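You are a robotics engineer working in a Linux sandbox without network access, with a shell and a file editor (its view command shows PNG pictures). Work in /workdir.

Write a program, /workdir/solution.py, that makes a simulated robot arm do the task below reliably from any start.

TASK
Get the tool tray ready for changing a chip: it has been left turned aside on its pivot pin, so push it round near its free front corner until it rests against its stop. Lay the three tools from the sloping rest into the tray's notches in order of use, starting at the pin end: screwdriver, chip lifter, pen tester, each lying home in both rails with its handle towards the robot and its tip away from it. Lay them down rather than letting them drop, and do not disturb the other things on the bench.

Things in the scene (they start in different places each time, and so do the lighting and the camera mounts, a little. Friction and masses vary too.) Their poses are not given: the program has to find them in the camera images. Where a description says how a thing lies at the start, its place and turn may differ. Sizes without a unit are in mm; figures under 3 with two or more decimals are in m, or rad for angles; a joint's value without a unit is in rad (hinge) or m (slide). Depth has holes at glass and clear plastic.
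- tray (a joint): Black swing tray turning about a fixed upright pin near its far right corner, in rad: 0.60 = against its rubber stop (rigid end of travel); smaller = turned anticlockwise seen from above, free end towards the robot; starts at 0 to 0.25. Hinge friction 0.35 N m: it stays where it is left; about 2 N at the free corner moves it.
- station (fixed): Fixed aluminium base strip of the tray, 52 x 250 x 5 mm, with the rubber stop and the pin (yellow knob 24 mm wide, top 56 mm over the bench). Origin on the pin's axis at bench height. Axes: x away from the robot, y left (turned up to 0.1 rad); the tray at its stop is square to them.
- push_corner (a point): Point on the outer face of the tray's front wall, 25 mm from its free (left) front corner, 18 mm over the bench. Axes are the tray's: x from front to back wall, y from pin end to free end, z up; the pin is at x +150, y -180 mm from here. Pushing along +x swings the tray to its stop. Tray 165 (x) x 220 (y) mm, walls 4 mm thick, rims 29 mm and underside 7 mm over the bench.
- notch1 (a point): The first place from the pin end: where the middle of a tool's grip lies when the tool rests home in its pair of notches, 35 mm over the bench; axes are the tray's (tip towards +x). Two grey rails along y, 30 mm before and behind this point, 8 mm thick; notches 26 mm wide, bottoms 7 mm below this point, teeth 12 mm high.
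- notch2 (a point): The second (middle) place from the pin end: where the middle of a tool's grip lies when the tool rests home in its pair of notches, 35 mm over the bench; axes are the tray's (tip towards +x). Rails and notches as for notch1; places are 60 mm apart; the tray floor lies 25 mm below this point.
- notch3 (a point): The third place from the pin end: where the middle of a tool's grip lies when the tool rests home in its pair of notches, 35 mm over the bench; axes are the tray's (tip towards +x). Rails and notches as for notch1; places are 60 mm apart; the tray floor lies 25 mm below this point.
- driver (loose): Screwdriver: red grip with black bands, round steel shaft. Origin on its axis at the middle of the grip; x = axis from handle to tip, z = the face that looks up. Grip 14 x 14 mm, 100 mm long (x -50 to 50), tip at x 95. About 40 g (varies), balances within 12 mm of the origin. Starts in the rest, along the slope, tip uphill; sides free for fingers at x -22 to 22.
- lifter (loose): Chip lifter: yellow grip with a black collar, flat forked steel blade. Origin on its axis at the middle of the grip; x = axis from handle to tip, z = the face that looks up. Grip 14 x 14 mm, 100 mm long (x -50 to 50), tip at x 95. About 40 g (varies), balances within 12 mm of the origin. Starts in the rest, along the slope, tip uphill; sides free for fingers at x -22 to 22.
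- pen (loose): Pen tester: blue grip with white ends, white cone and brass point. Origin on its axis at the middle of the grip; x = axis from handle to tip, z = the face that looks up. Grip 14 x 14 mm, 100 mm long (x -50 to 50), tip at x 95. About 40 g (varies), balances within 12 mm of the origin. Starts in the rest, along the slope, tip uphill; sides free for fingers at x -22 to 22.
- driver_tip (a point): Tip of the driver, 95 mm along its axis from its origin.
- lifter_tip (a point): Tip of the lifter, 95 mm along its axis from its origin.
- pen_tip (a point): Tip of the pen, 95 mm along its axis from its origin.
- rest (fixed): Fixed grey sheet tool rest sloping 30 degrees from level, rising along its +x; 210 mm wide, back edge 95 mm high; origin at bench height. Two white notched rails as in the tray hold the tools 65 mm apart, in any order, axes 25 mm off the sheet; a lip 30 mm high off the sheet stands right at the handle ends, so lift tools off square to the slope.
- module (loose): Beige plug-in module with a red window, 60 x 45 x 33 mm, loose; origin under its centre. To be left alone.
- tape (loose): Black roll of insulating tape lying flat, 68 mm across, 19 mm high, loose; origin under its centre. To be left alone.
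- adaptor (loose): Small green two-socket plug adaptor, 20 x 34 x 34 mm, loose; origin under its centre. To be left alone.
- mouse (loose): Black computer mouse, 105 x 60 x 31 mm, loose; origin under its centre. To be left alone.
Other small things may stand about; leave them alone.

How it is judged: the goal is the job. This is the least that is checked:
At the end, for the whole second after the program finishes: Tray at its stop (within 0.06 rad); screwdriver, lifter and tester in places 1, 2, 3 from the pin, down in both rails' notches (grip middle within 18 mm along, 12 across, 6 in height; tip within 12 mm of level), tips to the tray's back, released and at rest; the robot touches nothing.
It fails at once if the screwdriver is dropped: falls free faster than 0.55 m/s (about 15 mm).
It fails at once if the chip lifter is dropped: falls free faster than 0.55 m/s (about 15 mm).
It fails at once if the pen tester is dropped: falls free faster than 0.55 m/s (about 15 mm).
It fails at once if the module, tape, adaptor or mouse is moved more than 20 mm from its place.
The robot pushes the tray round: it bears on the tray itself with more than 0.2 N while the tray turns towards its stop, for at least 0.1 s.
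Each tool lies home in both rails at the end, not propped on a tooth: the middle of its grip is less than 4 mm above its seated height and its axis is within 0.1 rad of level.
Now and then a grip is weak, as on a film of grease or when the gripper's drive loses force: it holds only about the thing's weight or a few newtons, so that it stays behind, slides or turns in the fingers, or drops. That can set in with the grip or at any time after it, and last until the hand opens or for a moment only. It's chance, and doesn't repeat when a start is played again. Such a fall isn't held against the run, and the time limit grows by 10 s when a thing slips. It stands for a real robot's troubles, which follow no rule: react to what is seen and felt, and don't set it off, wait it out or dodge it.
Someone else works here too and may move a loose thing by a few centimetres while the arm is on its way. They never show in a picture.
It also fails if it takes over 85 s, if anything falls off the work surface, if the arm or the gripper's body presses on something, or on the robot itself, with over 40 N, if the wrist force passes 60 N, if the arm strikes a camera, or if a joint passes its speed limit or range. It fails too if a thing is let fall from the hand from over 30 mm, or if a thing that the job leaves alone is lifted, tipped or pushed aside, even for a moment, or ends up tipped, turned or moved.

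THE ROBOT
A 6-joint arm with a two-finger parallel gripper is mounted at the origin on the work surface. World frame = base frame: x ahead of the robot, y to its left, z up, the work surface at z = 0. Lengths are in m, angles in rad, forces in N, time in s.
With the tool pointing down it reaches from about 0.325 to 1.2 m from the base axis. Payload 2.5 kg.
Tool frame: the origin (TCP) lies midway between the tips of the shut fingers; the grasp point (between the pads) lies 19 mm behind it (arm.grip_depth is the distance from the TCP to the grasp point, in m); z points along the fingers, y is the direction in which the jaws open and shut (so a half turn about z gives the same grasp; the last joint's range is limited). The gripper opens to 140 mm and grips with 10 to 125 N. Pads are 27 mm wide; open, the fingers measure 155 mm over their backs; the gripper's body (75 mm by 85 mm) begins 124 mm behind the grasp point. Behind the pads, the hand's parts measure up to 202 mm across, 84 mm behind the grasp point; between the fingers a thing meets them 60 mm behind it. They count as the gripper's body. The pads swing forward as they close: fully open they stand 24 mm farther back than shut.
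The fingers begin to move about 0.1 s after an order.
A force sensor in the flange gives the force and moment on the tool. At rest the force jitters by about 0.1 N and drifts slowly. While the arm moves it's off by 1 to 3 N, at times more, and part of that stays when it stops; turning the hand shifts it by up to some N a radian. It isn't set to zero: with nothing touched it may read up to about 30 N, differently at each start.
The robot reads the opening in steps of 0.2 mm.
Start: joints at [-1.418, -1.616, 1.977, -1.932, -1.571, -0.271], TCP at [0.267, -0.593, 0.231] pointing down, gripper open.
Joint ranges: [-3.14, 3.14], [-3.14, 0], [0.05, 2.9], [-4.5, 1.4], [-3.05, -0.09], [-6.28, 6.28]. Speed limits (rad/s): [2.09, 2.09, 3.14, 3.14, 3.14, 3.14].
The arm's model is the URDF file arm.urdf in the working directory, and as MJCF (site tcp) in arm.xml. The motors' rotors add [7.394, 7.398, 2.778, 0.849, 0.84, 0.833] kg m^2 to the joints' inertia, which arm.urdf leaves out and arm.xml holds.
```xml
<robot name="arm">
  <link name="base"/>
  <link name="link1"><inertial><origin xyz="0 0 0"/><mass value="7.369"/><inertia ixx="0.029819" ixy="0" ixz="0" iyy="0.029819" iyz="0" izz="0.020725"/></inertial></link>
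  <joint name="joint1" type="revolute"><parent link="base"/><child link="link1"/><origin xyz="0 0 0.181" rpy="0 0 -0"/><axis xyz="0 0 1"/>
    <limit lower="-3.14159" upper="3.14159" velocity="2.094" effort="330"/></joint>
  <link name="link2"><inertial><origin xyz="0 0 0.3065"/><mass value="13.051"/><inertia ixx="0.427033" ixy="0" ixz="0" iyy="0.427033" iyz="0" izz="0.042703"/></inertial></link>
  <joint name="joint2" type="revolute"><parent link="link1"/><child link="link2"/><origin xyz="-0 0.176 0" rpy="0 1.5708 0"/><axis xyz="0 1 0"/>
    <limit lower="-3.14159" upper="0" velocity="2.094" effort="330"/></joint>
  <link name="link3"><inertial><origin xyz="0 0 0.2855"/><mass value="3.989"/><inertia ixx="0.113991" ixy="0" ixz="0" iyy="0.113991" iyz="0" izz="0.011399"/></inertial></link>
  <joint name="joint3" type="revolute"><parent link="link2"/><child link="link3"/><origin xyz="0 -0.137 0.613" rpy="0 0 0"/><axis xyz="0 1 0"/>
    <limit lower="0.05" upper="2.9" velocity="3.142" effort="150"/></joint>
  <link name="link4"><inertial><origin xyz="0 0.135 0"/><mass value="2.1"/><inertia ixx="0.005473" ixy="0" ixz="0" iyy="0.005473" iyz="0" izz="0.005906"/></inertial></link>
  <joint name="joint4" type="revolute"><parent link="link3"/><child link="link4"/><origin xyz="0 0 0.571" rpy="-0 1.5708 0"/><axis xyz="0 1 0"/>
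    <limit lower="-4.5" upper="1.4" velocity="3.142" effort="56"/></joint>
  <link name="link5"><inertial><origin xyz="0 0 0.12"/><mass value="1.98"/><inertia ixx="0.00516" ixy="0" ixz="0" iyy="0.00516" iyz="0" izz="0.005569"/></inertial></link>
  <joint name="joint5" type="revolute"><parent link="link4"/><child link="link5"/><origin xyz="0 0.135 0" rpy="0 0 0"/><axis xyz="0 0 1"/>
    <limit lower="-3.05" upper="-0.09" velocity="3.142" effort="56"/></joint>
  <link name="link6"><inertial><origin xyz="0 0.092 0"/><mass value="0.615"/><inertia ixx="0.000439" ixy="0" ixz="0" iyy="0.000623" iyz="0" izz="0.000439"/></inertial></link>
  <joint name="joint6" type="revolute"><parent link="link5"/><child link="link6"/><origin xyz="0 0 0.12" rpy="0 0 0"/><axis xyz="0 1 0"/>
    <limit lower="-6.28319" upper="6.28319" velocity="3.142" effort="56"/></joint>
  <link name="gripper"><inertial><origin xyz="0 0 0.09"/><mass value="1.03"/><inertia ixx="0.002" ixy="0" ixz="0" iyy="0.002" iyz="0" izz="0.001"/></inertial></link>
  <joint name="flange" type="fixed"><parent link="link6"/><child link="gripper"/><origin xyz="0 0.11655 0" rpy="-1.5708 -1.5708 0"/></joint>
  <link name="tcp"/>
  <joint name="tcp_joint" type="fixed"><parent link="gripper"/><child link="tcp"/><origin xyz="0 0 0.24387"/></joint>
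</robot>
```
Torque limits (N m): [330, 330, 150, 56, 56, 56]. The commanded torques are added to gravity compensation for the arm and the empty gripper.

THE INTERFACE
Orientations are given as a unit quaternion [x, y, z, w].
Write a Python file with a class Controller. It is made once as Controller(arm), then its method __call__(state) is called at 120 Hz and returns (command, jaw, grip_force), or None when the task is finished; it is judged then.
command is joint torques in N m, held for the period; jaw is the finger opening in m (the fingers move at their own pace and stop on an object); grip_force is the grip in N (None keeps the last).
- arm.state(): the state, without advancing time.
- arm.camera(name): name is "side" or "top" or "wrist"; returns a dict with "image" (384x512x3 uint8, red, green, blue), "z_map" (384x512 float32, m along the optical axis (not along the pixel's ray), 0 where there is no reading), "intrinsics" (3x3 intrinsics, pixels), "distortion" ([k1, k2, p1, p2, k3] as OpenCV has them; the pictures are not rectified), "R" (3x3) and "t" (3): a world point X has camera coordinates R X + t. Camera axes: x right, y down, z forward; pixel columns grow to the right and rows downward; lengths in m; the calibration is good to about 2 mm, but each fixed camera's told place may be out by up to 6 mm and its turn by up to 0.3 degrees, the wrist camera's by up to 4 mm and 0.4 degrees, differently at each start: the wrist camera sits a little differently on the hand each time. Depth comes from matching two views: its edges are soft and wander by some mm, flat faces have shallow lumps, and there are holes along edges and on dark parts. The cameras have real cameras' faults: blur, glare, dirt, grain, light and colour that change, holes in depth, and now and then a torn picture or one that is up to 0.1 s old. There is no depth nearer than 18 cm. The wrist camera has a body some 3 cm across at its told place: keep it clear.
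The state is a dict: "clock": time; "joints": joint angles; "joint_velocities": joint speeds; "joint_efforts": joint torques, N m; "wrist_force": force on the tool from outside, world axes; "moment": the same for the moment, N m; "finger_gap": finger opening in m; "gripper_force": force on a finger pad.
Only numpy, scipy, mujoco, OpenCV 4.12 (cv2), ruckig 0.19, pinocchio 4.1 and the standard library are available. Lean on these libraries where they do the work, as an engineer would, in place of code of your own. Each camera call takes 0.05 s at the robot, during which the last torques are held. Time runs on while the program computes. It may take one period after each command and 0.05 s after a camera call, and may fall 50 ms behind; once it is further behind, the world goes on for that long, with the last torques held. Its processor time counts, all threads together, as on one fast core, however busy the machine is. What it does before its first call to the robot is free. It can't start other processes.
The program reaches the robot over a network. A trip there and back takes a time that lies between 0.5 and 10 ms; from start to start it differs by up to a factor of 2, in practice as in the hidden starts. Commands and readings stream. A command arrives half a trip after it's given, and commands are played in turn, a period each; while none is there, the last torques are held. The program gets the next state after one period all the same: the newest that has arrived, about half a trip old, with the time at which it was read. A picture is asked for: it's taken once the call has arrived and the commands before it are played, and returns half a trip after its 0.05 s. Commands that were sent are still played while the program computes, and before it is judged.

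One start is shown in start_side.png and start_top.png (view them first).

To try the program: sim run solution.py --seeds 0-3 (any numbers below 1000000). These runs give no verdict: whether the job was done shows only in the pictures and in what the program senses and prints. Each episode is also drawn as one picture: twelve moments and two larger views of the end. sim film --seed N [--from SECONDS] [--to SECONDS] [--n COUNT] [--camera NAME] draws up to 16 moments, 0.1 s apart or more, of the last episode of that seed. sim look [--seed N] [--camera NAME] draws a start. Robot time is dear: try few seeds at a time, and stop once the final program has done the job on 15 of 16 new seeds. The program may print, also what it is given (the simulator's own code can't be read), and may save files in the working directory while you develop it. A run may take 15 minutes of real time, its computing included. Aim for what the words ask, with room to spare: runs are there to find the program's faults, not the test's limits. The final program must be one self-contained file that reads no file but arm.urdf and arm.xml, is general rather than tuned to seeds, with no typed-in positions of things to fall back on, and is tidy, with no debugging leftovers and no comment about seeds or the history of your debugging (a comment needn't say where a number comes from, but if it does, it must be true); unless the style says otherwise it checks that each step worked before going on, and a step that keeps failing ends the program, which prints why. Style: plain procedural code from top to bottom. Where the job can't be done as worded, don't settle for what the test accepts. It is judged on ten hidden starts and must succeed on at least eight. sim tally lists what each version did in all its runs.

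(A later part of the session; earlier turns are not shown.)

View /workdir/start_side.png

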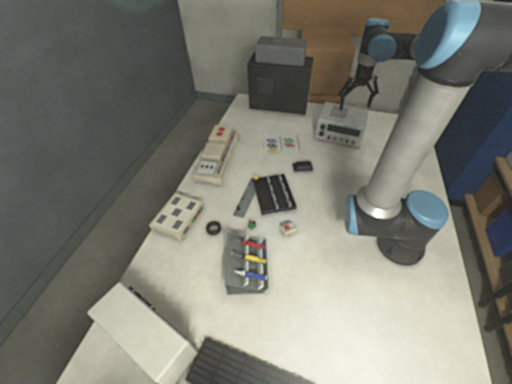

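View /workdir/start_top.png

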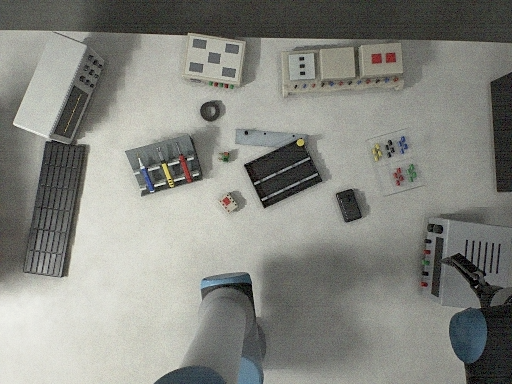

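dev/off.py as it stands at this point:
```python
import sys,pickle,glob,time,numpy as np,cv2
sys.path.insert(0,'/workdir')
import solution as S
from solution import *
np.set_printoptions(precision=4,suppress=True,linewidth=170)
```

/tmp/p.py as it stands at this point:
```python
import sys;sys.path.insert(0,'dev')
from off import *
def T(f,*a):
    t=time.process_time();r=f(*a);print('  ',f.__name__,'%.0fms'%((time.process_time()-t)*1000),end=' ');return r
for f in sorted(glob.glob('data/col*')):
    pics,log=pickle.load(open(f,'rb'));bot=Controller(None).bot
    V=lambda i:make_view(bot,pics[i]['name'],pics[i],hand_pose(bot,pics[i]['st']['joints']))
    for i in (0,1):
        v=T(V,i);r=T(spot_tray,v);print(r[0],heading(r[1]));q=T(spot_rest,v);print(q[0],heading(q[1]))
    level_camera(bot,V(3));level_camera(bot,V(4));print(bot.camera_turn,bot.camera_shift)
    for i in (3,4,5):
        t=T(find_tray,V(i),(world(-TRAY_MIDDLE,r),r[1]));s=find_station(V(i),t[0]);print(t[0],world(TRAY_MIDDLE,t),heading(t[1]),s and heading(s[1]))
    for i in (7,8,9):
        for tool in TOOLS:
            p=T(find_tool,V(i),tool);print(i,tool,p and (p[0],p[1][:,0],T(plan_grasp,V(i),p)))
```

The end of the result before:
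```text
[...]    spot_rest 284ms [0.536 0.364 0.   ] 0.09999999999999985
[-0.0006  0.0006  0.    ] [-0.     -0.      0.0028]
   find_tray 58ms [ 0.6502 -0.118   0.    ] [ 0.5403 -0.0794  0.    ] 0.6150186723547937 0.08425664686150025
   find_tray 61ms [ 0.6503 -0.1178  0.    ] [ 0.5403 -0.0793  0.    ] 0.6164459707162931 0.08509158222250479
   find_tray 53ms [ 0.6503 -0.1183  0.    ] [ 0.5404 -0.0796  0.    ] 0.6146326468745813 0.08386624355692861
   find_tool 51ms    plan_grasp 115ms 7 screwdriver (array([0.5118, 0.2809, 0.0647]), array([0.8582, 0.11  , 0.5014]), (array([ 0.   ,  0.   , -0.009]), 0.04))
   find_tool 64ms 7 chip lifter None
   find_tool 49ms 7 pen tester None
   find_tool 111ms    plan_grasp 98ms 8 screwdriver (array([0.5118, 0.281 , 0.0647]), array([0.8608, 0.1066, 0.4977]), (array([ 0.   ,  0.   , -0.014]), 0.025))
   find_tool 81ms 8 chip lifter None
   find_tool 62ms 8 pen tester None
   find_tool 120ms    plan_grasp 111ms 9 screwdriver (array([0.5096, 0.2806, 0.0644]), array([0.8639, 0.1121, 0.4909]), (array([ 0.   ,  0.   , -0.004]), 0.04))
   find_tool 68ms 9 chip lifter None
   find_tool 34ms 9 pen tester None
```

```bash
cd /workdir; cat > dev/rec_tail.py <<'E'


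# ---- recording (development only)
import pickle, zlib
_Base, _make_view, REC, LOG = Controller, make_view, [], []
np.set_printoptions(precision=4, suppress=True, linewidth=200)
def make_view(bot, name, shot, hand):
    REC.append(dict(name=name, shot=shot, hand=hand, st=bot.state, turn=bot.camera_turn, shift=bot.camera_shift))
    return _make_view(bot, name, shot, hand)
class Controller(_Base):
    def __call__(self, state):
        try:
            out = super().__call__(state)
        except Exception:
            import traceback; traceback.print_exc(); print(traceback.format_exc()); out = None
        LOG.append((state, self.bot.target, self.bot.jaw))
        if out is None:
            tag = '%06d' % int(abs(REC[0]['shot']['t'][0]) * 1e6)
            print('rec', tag, 'end', round(state['clock'], 1))
            pickle.dump((REC, LOG), open('/workdir/data/rec_%s.pkl' % tag, 'wb'))
        return out
E
cat >> dev/off.py <<'E'
bot=Controller(None).bot
def load(tag): return pickle.load(open('/workdir/data/rec_%s.pkl'%tag,'rb'))
def V(r):
    bot.camera_turn,bot.camera_shift=r['turn'],r['shift'];return make_view(bot,r['name'],r['shot'],r['hand'])
def sheet(recs,path='/tmp/a.png',cols=4,depth=False,crop=None,z=1):
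    ims=[]
    for i,r in recs:
        im=r['shot']['image'][...,::-1].copy();parts=[im]
        if depth:
            d=cv2.applyColorMap(np.uint8(np.clip((r['shot']['z_map']-depth[0])/(depth[1]-depth[0]),0,1)*255),cv2.COLORMAP_TURBO);d[r['shot']['z_map']==0]=0;parts.append(d)
        for p in parts:
            if crop: p=cv2.resize(p[crop[0]:crop[1],crop[2]:crop[3]],None,fx=z,fy=z,interpolation=cv2.INTER_NEAREST)
            cv2.putText(p,'%s t=%.1f'%(i,r['st']['clock']),(5,20),0,.6,(0,0,255),2);ims.append(p)
    while len(ims)%cols: ims.append(ims[0]*0)
    cv2.imwrite(path,np.vstack([np.hstack(ims[i:i+cols]) for i in range(0,len(ims),cols)]))
E
cat > dev/go.sh <<'E'
cd /workdir; cat solution.py dev/rec_tail.py $2 > dev/rec.py; sim run dev/rec.py --seeds $1
E
sh dev/go.sh 1-2
```

```text
seed 1: stopped at 56.93 s: the program stopped with an error, or used up its computing time (56.93 s, 0.18 s of it while the program computed)
  peaks (forces smoothed over 0.04 s; joint_speed as a share of its limit): {'wrist_N': 19.26, 'joint_speed': 0.68}
  printed:
    Traceback (most recent call last):
      File "/workdir/dev/rec.py", line 687, in __call__
        pickle.dump((REC, LOG), open('/workdir/data/rec_%s.pkl' % tag, 'wb'))
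        ~~~~~~~~~~~^^^^^^^^^^^^^^^^^^^^^^^^^^^^^^^^^^^^^^^^^^^^^^^^^^^^^^^^^^
    OSError: [Errno 27] File too large
    [ 0.536 -0.074  0.   ] [ 0.5414 -0.0822  0.    ] 0.6148040255599132 0.10803771058084319 [0.002  0.0034 0.0029] [-0.0006  0.0005  0.    ]
    [ 0.6516 -0.1212  0.    ] 0.09136521015336965 13.9917
    screwdriver [0.5136 0.2779 0.0655] [0.8574 0.1192 0.5007] [-0.     0.    -0.014] 0.012561 20.4167
    contact [ 0.     -0.0002  0.0038]
    screwdriver (array([-0.0004, -0.0004, -0.0009]), array([1.    , 0.0021, 0.0003]))
    chip lifter [0.4962 0.404  0.0643] [0.853  0.1017 0.5119] [-0.     0.    -0.014] 0.012561 33.6833
    contact [ 0.0001 -0.0001 -0.0006]
    chip lifter (array([ 0.0001, -0.0002, -0.0008]), array([ 1.    , -0.0013,  0.002 ]))
    pen tester [0.5045 0.3396 0.0646] [0.859  0.1066 0.5007] [-0.     0.    -0.014] 0.012561 47.2167
    contact [ 0.0004  0.     -0.0047]
    pen tester (array([-0.0004, -0.0003, -0.0011]), array([1.    , 0.0026, 0.0011]))
    Stopped: can't make out the tray
    rec 006483 end 56.9
seed 2: ran (7.97 s, 0.47 s of it while the program computed)
  peaks (forces smoothed over 0.04 s; joint_speed as a share of its limit): {'wrist_N': 2.47, 'joint_speed': 0.67}
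  printed:
    Stopped: can't find the tray's stop
    rec 040108 end 6.6
seed 1 drawn, picture: /workdir/pics/film_7_1.png
seed 2 drawn, picture: /workdir/pics/film_7_2.png
2 run
```

```bash
cd /workdir; ls -la data; cat > /tmp/p.py <<'E'
import sys;sys.path.insert(0,'dev')
from off import *
R,L=load('040108')
sheet(list(enumerate(R))[4:])
g=(np.array([.67,-.241,0]),rotation(.36*UP))
for r in R[6:]:
    v=V(r);t=find_tray(v,g);print(t[0],heading(t[1]),r['shift'],r['turn'],find_station(v,t[0]))
    p=v.points[v.scene];p=p[(p[:,2]>.022)]-t[0];p=p[(abs(p[:,0]-.04)<.02)&(abs(p[:,1]-.18)<.02)];print(len(p),p.mean(0))
E
python3 /tmp/p.py
```

View /tmp/a.png

View /workdir/pics/film_7_1.png

```text
total 133040
drwxr-xr-x 2 agent agent     4096 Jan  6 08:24 .
drwxr-xr-x 5 agent agent     4096 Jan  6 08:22 ..
-rw-r--r-- 1 agent agent 14675048 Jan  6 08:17 col_27275.pkl
-rw-r--r-- 1 agent agent 14675048 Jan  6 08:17 col_40108.pkl
-rw-r--r-- 1 agent agent 14675048 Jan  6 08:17 col_6483.pkl
-rw-r--r-- 1 agent agent  4130827 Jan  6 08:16 probe_27275.pkl
-rw-r--r-- 1 agent agent  4130827 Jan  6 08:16 probe_6483.pkl
-rw-r--r-- 1 agent agent 67108864 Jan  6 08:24 rec_006483.pkl
-rw-r--r-- 1 agent agent 16818557 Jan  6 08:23 rec_040108.pkl
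[ 0.6745 -0.237   0.    ] 0.37043701250038874 [-0.     -0.     -0.0014] [ 0.0038 -0.0013  0.    ] (array([ 0.6745, -0.237 ,  0.    ]), array([[ 0.9966,  0.0819,  0.    ],
       [-0.0819,  0.9966,  0.    ],
       [ 0.    ,  0.    ,  1.    ]]))
34 [0.0362 0.181  0.0404]
[ 0.674 -0.237  0.   ] 0.367728466389508 [-0.     -0.     -0.0014] [ 0.0038 -0.0013  0.    ] (array([ 0.674, -0.237,  0.   ]), array([[ 0.9968,  0.0794,  0.    ],
       [-0.0794,  0.9968,  0.    ],
       [ 0.    ,  0.    ,  1.    ]]))
42 [0.0354 0.1808 0.0375]
[ 0.6701 -0.2401  0.    ] 0.36540312409445386 [-0.     -0.     -0.0014] [ 0.0038 -0.0013  0.    ] None
0 [nan nan nan]
[ 0.6708 -0.2407  0.    ] 0.3678372276347228 [-0.     -0.     -0.0014] [ 0.0038 -0.0013  0.    ] None
0 [nan nan nan]
[ 0.6737 -0.2401  0.    ] 0.36744097201358555 [ 0.0034  0.0002 -0.0014] [ 0.0038 -0.0013  0.    ] None
0 [nan nan nan]
[ 0.6738 -0.2411  0.    ] 0.36330968703961786 [ 0.0034  0.0002 -0.0014] [ 0.0038 -0.0013  0.    ] None
0 [nan nan nan]
/tmp/p.py:8: RuntimeWarning: Mean of empty slice.
  p=v.points[v.scene];p=p[(p[:,2]>.022)]-t[0];p=p[(abs(p[:,0]-.04)<.02)&(abs(p[:,1]-.18)<.02)];print(len(p),p.mean(0))
numpy/_core/_methods.py:136: RuntimeWarning: invalid value encountered in divide
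  ret = um.true_divide(
```

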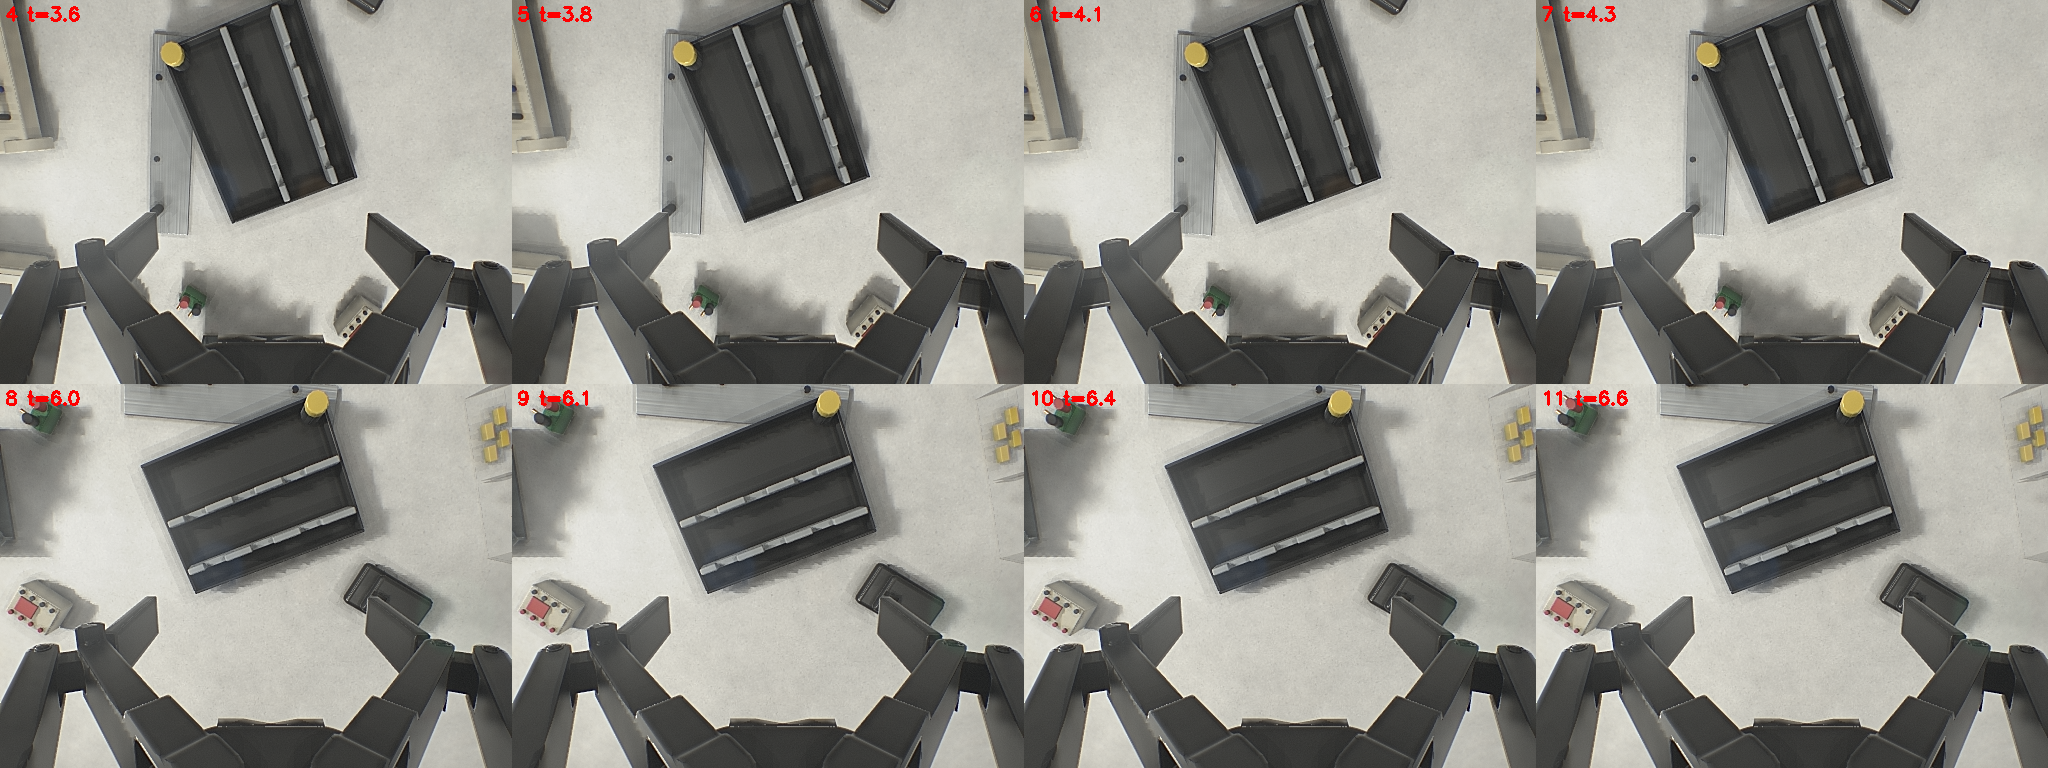

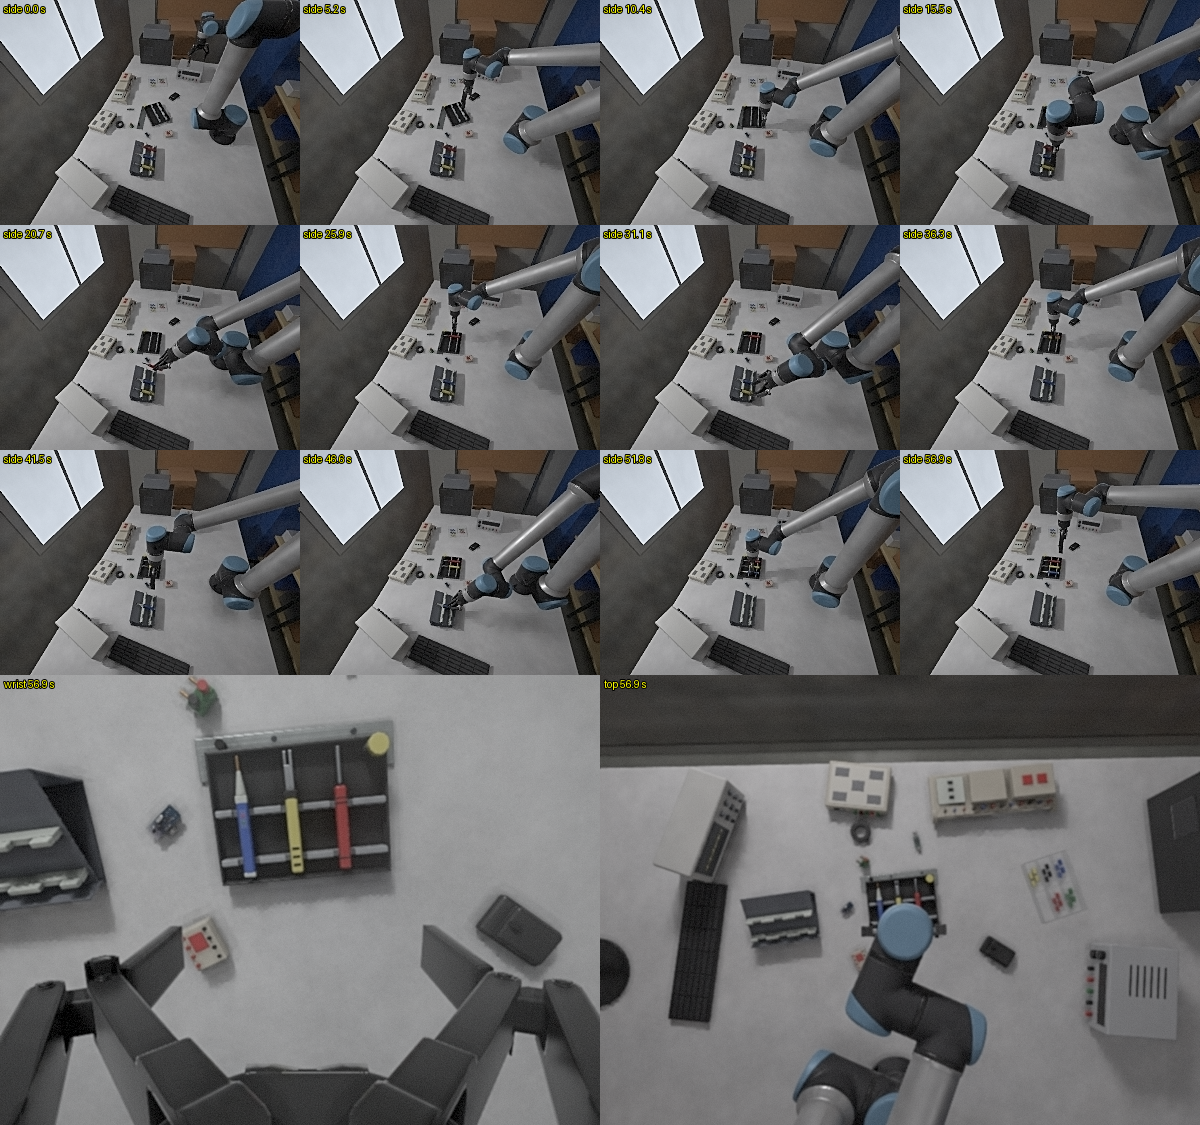

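```bash
cd /workdir; cat > /tmp/p.py <<'E'
import sys;sys.path.insert(0,'dev')
from off import *
u=pickle._Unpickler(open('data/rec_006483.pkl','rb'))
try: u.load()
except Exception as e: print(e)
R=[o for o in u.memo.values() if isinstance(o,dict) and 'shot' in o and 'shift' in o]
print(len(R));pickle.dump((R,[]),open('data/rec_a.pkl','wb'))
print([(i,round(r['st']['clock'],1)) for i,r in enumerate(R)])
sheet([(i,R[i]) for i in (10,12,14,16,18,20,22,26,28,38,40,42)],depth=(.18,.33),crop=(60,360,130,400),z=1.25,cols=6)
E
python3 /tmp/p.py
```

View /tmp/a.png

```text
pickle exhausted before end of frame
48
[(0, 0.3), (1, 0.6), (2, 0.9), (3, 1.1), (4, 3.5), (5, 3.6), (6, 4.0), (7, 4.1), (8, 5.8), (9, 6.0), (10, 6.3), (11, 6.5), (12, 13.8), (13, 14.0), (14, 15.8), (15, 16.0), (16, 17.6), (17, 17.7), (18, 22.3), (19, 22.4), (20, 23.4), (21, 23.6), (22, 26.4), (23, 26.6), (24, 29.1), (25, 29.2), (26, 30.8), (27, 31.0), (28, 35.6), (29, 35.8), (30, 36.8), (31, 37.0), (32, 40.1), (33, 40.2), (34, 42.6), (35, 42.8), (36, 44.4), (37, 44.5), (38, 49.0), (39, 49.1), (40, 50.1), (41, 50.3), (42, 53.6), (43, 53.8), (44, 55.3), (45, 55.4), (46, 56.2), (47, 56.4)]
```

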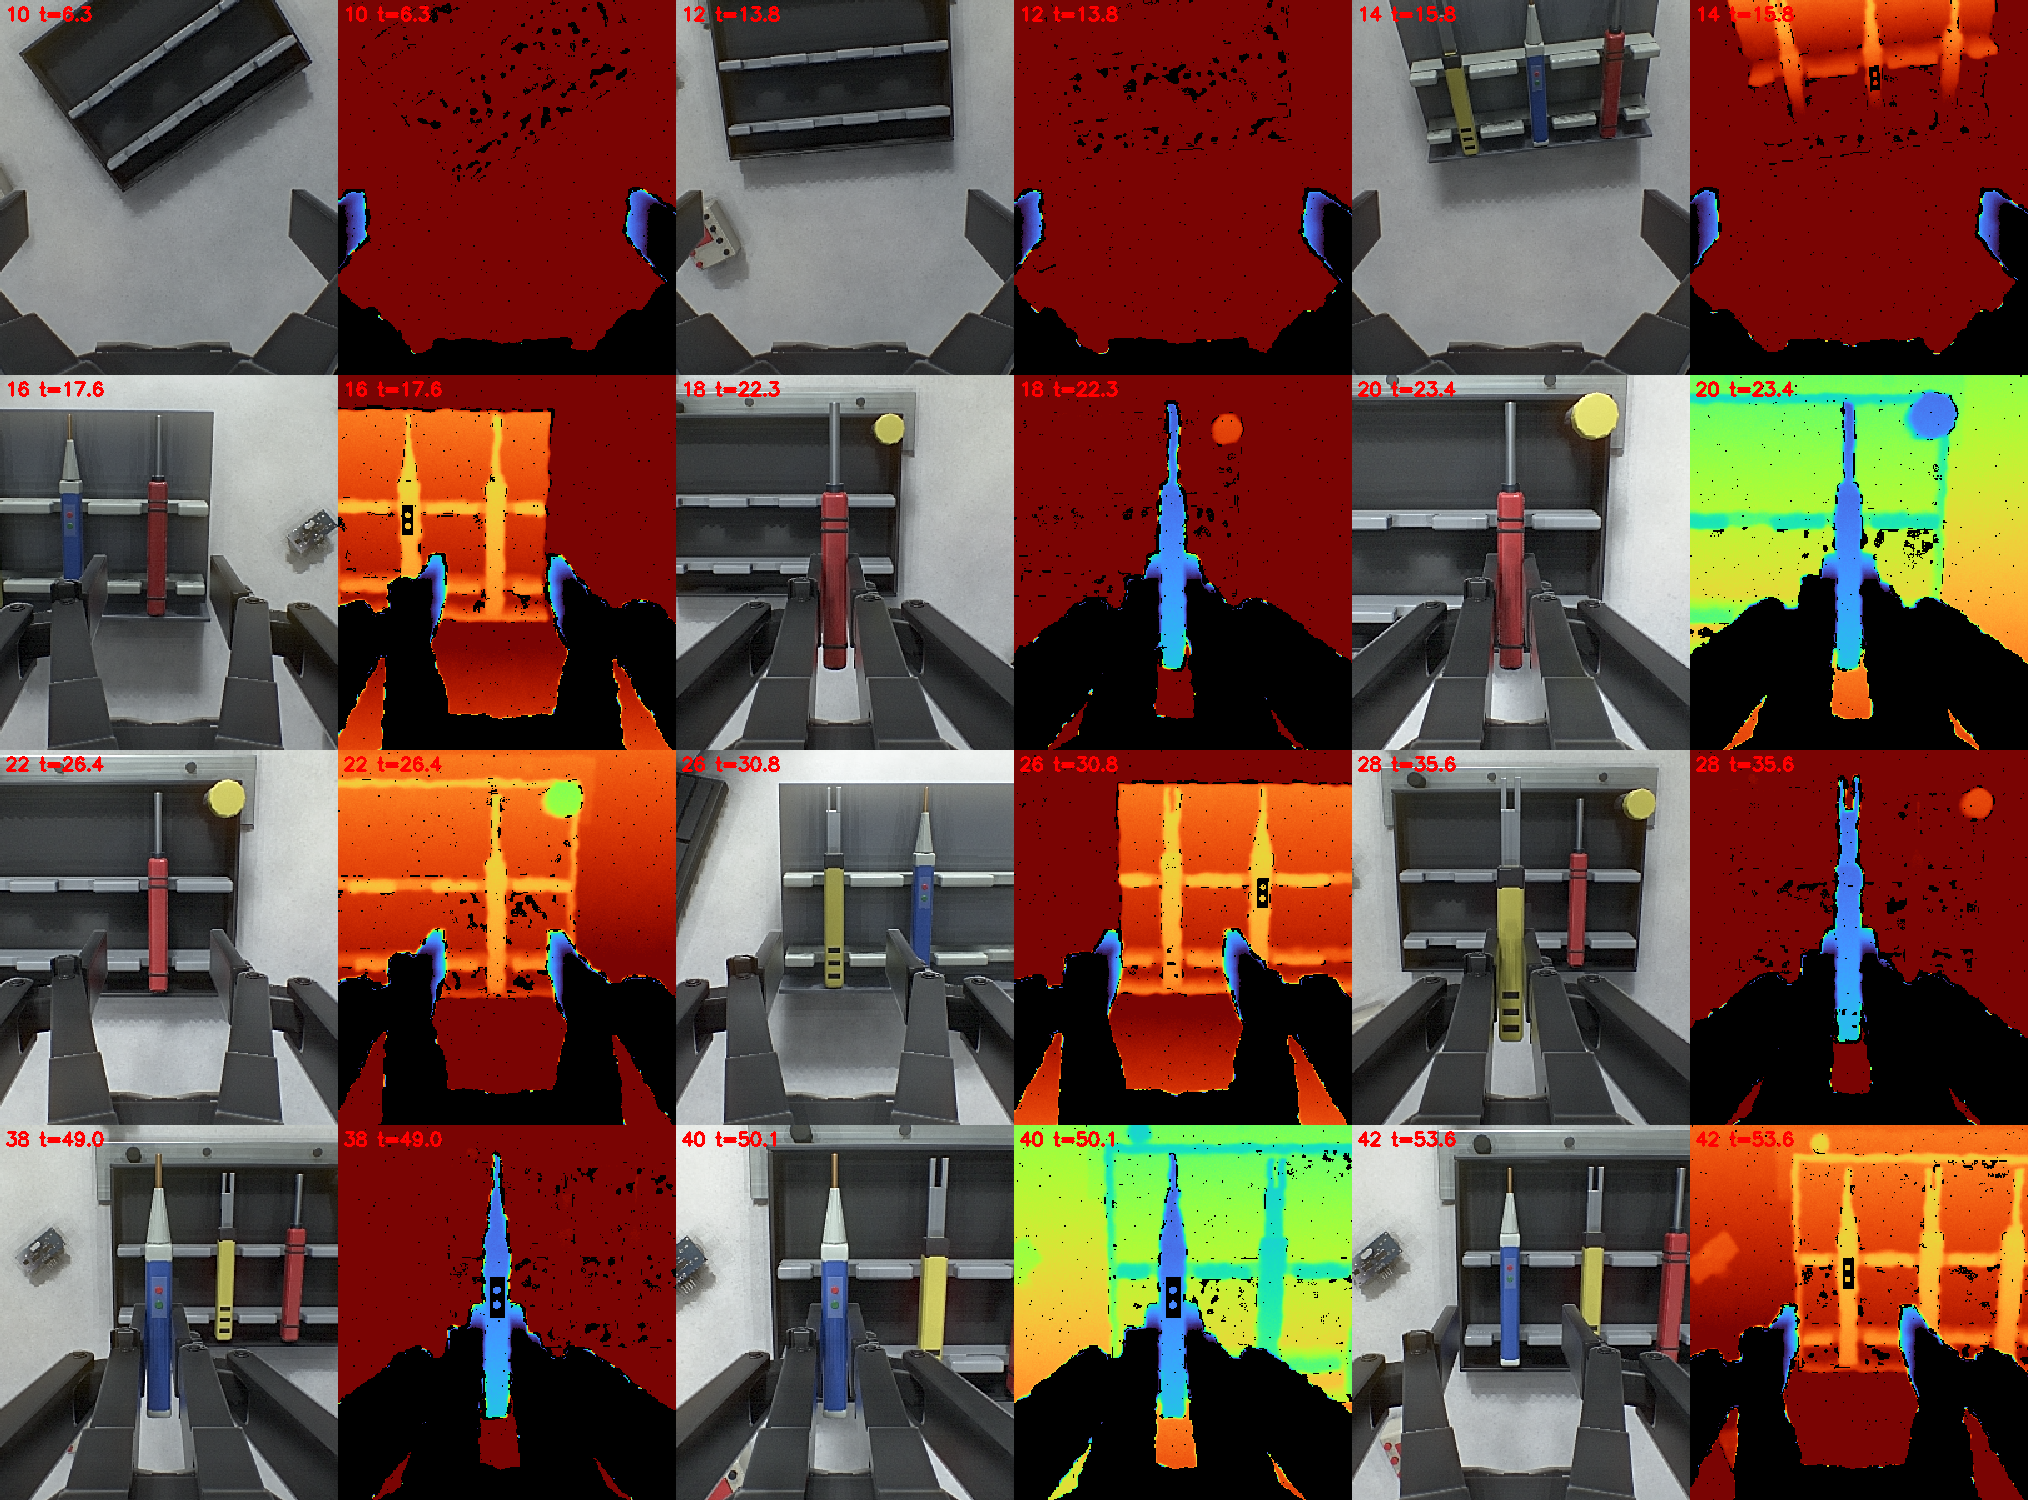

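```bash
cd /workdir; cat > /tmp/p.py <<'E'
import sys;sys.path.insert(0,'dev')
from off import *
R,_=load('a');T=list(TOOLS)
for i,t in [(14,0),(15,0),(16,0),(17,0),(18,0),(19,0),(20,0),(21,0),(22,0),(26,1),(27,1),(28,1),(29,1),(30,1),(31,1),(32,1),(36,2),(37,2),(38,2),(39,2),(40,2),(41,2),(42,2),(44,0),(44,1),(44,2)]:
    v=V(R[i]);m=colour_mask(v,T[t])
    n,lab,st,_=cv2.connectedComponentsWithStats(cv2.dilate(m,np.ones((7,7),np.uint8)));l=np.argmax(st[1:,4])+1
    g=fit_grip(v,(lab==l)&(m>0));print(i,T[t],g[0]*1000,local(g[0],v.hand)*1000,g[1][:,0]@v.hand[1],round(g[2],4),R[i]['st']['wrist_force'],R[i]['st']['gripper_force'])
pin=np.array([0.6516,-0.1212,0])
for i in (6,7,10,11,12,13,44,45,46):
    v=V(R[i]);p=v.points[v.scene];p=local(p[p[:,2]>.02],(pin,rotation(.0914*UP)));p=p[(abs(p[:,0]-.025)<.012)&(abs(p[:,1]-.18)<.02)];print(i,len(p),p.mean(0),np.percentile(p[:,2],90) if len(p) else 0,p[p[:,2]>.028].mean(0))
E
python3 /tmp/p.py 2>&1 | grep -v Warn
```

```text
14 screwdriver [513.5943 277.8554  65.5003] [ 62.5973  86.2654 114.4838] [-0.8575  0.1205  0.5002] 0.1025 [ 2.7169  0.8142 -2.2577] 0.0
15 screwdriver [513.522  277.8935  65.4713] [ 62.5577  86.2416 114.5359] [-0.8573  0.1183  0.5011] 0.1026 [ 2.4823  0.8211 -1.9406] 0.0
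16 screwdriver [514.1672 278.3623  65.5363] [ 0.658  -0.5461 60.1846] [-0.9999 -0.0137 -0.0004] 0.1003 [-0.4529  1.2855  0.2617] 0.0
17 screwdriver [514.0989 278.3229  65.3983] [ 0.7227 -0.4142 60.0831] [-0.9999 -0.013  -0.0011] 0.1003 [-0.1831  1.9     0.5016] 0.0
18 screwdriver [558.0952 -85.1498 164.9168] [  0.2333  -0.1626 -13.9176] [-1.     -0.0049 -0.0043] 0.1004 [ 2.6364  1.7064 -2.6887] 29.59786891937256
19 screwdriver [558.2134 -85.2196 164.947 ] [  0.2018  -0.2182 -13.8358] [-1.     -0.0055 -0.0042] 0.1004 [ 2.7293  1.7061 -2.1499] 29.598803222179413
20 screwdriver [557.9764 -84.3867  59.3748] [  0.2058  -0.1057 -13.8116] [-1.     -0.0063 -0.005 ] 0.1004 [ 2.7312  1.2429 -2.2846] 29.59886759519577
21 screwdriver [557.8992 -84.3501  59.2498] [  0.28    -0.0905 -13.9792] [-1.     -0.005  -0.0071] 0.1003 [ 2.6181  1.2862 -2.1361] 29.63963270187378
22 screwdriver [557.448  -84.9592  34.191 ] [-0.4312  0.3332 60.8756] [-1.      0.0038 -0.0002] 0.1007 [ 2.6551  1.4702 -1.8762] 0.0
26 chip lifter [494.4253 403.5501  62.9854] [-2.1336  0.2707 60.074 ] [-0.9999  0.0007 -0.0124] 0.09 [-0.3026  1.5181  0.0633] 0.0
27 chip lifter [494.3975 403.5502  62.9481] [-2.0601  0.2857 59.9663] [-0.9999  0.0006 -0.0128] 0.09 [0.1553 0.8854 0.1775] 0.0
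28 chip lifter [547.9937 -26.1355 165.2927] [ -4.3981   0.0895 -14.2212] [-0.9998 -0.0042 -0.0182] 0.0884 [ 1.9972  1.5298 -2.0258] 29.650889933109283
29 chip lifter [547.9763 -26.2065 165.0924] [ -4.5024  -0.0089 -14.0879] [-0.9999 -0.0036 -0.0164] 0.0885 [ 2.0592  2.0093 -2.1501] 29.649412035942078
30 chip lifter [547.6727 -25.489   59.6375] [ -4.7222   0.2121 -14.0263] [-0.9999  0.0007 -0.0117] 0.089 [ 2.6569  1.1195 -1.6821] 29.65117335319519
31 chip lifter [547.7976 -25.4775  59.6902] [ -4.5169   0.2636 -14.3372] [-0.9998  0.0003 -0.0207] 0.0887 [ 2.6093  1.1935 -1.6388] 29.650990068912506
32 chip lifter [547.4983 -25.4142  34.2184] [-4.8537  0.1758 60.8738] [-1.     -0.0013  0.0033] 0.09 [ 2.46    1.4649 -1.7954] 0.0
36 pen tester [505.2023 339.9264  64.5497] [ 0.7385 -0.195  60.2848] [-1.     -0.0008 -0.0043] 0.0861 [-0.1411  1.3894  0.3581] 0.0
37 pen tester [505.2125 339.9271  64.3889] [ 0.7413 -0.2768 60.2441] [-1.     -0.0011 -0.0034] 0.0861 [-0.2517  1.271   0.221 ] 0.0
38 pen tester [544.2566  33.7719 165.2551] [ -2.7891   0.1085 -14.0745] [-0.9999 -0.0106  0.0036] 0.0866 [ 2.2644  1.2225 -2.2243] 14.778989106416702
39 pen tester [543.8465  33.7641 164.9772] [ -3.1341   0.0042 -13.9598] [-0.9999 -0.0099  0.0055] 0.0862 [ 2.4197  1.2222 -1.8887] 14.779156297445297
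40 pen tester [543.8684  34.1383  59.63  ] [ -3.0757   0.4934 -14.0169] [-1.      0.0089  0.0036] 0.0861 [ 2.4851  1.3506 -1.5941] 14.780107587575912
41 pen tester [543.8606  34.2473  59.5853] [ -3.0249   0.4584 -14.2392] [-0.9999  0.0097  0.0052] 0.0861 [ 2.1156  1.2805 -1.8958] 14.778977483510971
42 pen tester [544.0539  34.4141  33.9206] [-2.8518  0.2624 61.1535] [-1.      0.0029  0.0021] 0.0859 [ 2.4239  1.4899 -1.5591] 0.0
44 screwdriver [558.6221 -84.8926  34.4586] [ 68.2567  51.8856 145.6381] [-0.9954  0.0954  0.0037] 0.0997 [ 2.5833  1.4755 -1.6146] 0.0
44 chip lifter [548.4075 -25.2609  34.5559] [ 58.0193  -7.7421 145.5385] [-0.9956  0.0937  0.0023] 0.0908 [ 2.5833  1.4755 -1.6146] 0.0
44 pen tester [545.3445  34.7169  34.4658] [ 54.9333 -67.7187 145.6258] [-0.9951  0.0989  0.0044] 0.0846 [ 2.5833  1.4755 -1.6146] 0.0
6 99 [0.0257 0.1851 0.0287] 0.03560916185379028 [0.0262 0.1838 0.0355]
7 101 [0.0261 0.1839 0.0274] 0.029704391956329346 [0.0263 0.1837 0.035 ]
10 58 [0.0177 0.1835 0.0253] 0.028431189060211182 [0.018  0.1838 0.0286]
11 49 [0.0179 0.1825 0.0246] 0.028024917840957644 [0.0176 0.1838 0.0287]
12 175 [0.0193 0.1825 0.0255] 0.028387242555618284 [0.0207 0.1838 0.0286]
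13 155 [0.019  0.1823 0.0257] 0.02867390513420105 [0.0202 0.1842 0.0287]
44 150 [0.0189 0.1814 0.0257] 0.028884348273277283 [0.0201 0.1828 0.0289]
45 149 [0.0195 0.1823 0.0256] 0.02868305444717407 [0.0211 0.184  0.0287]
46 152 [0.0192 0.1827 0.0257] 0.028669387102127075 [0.0207 0.1843 0.0288]
```

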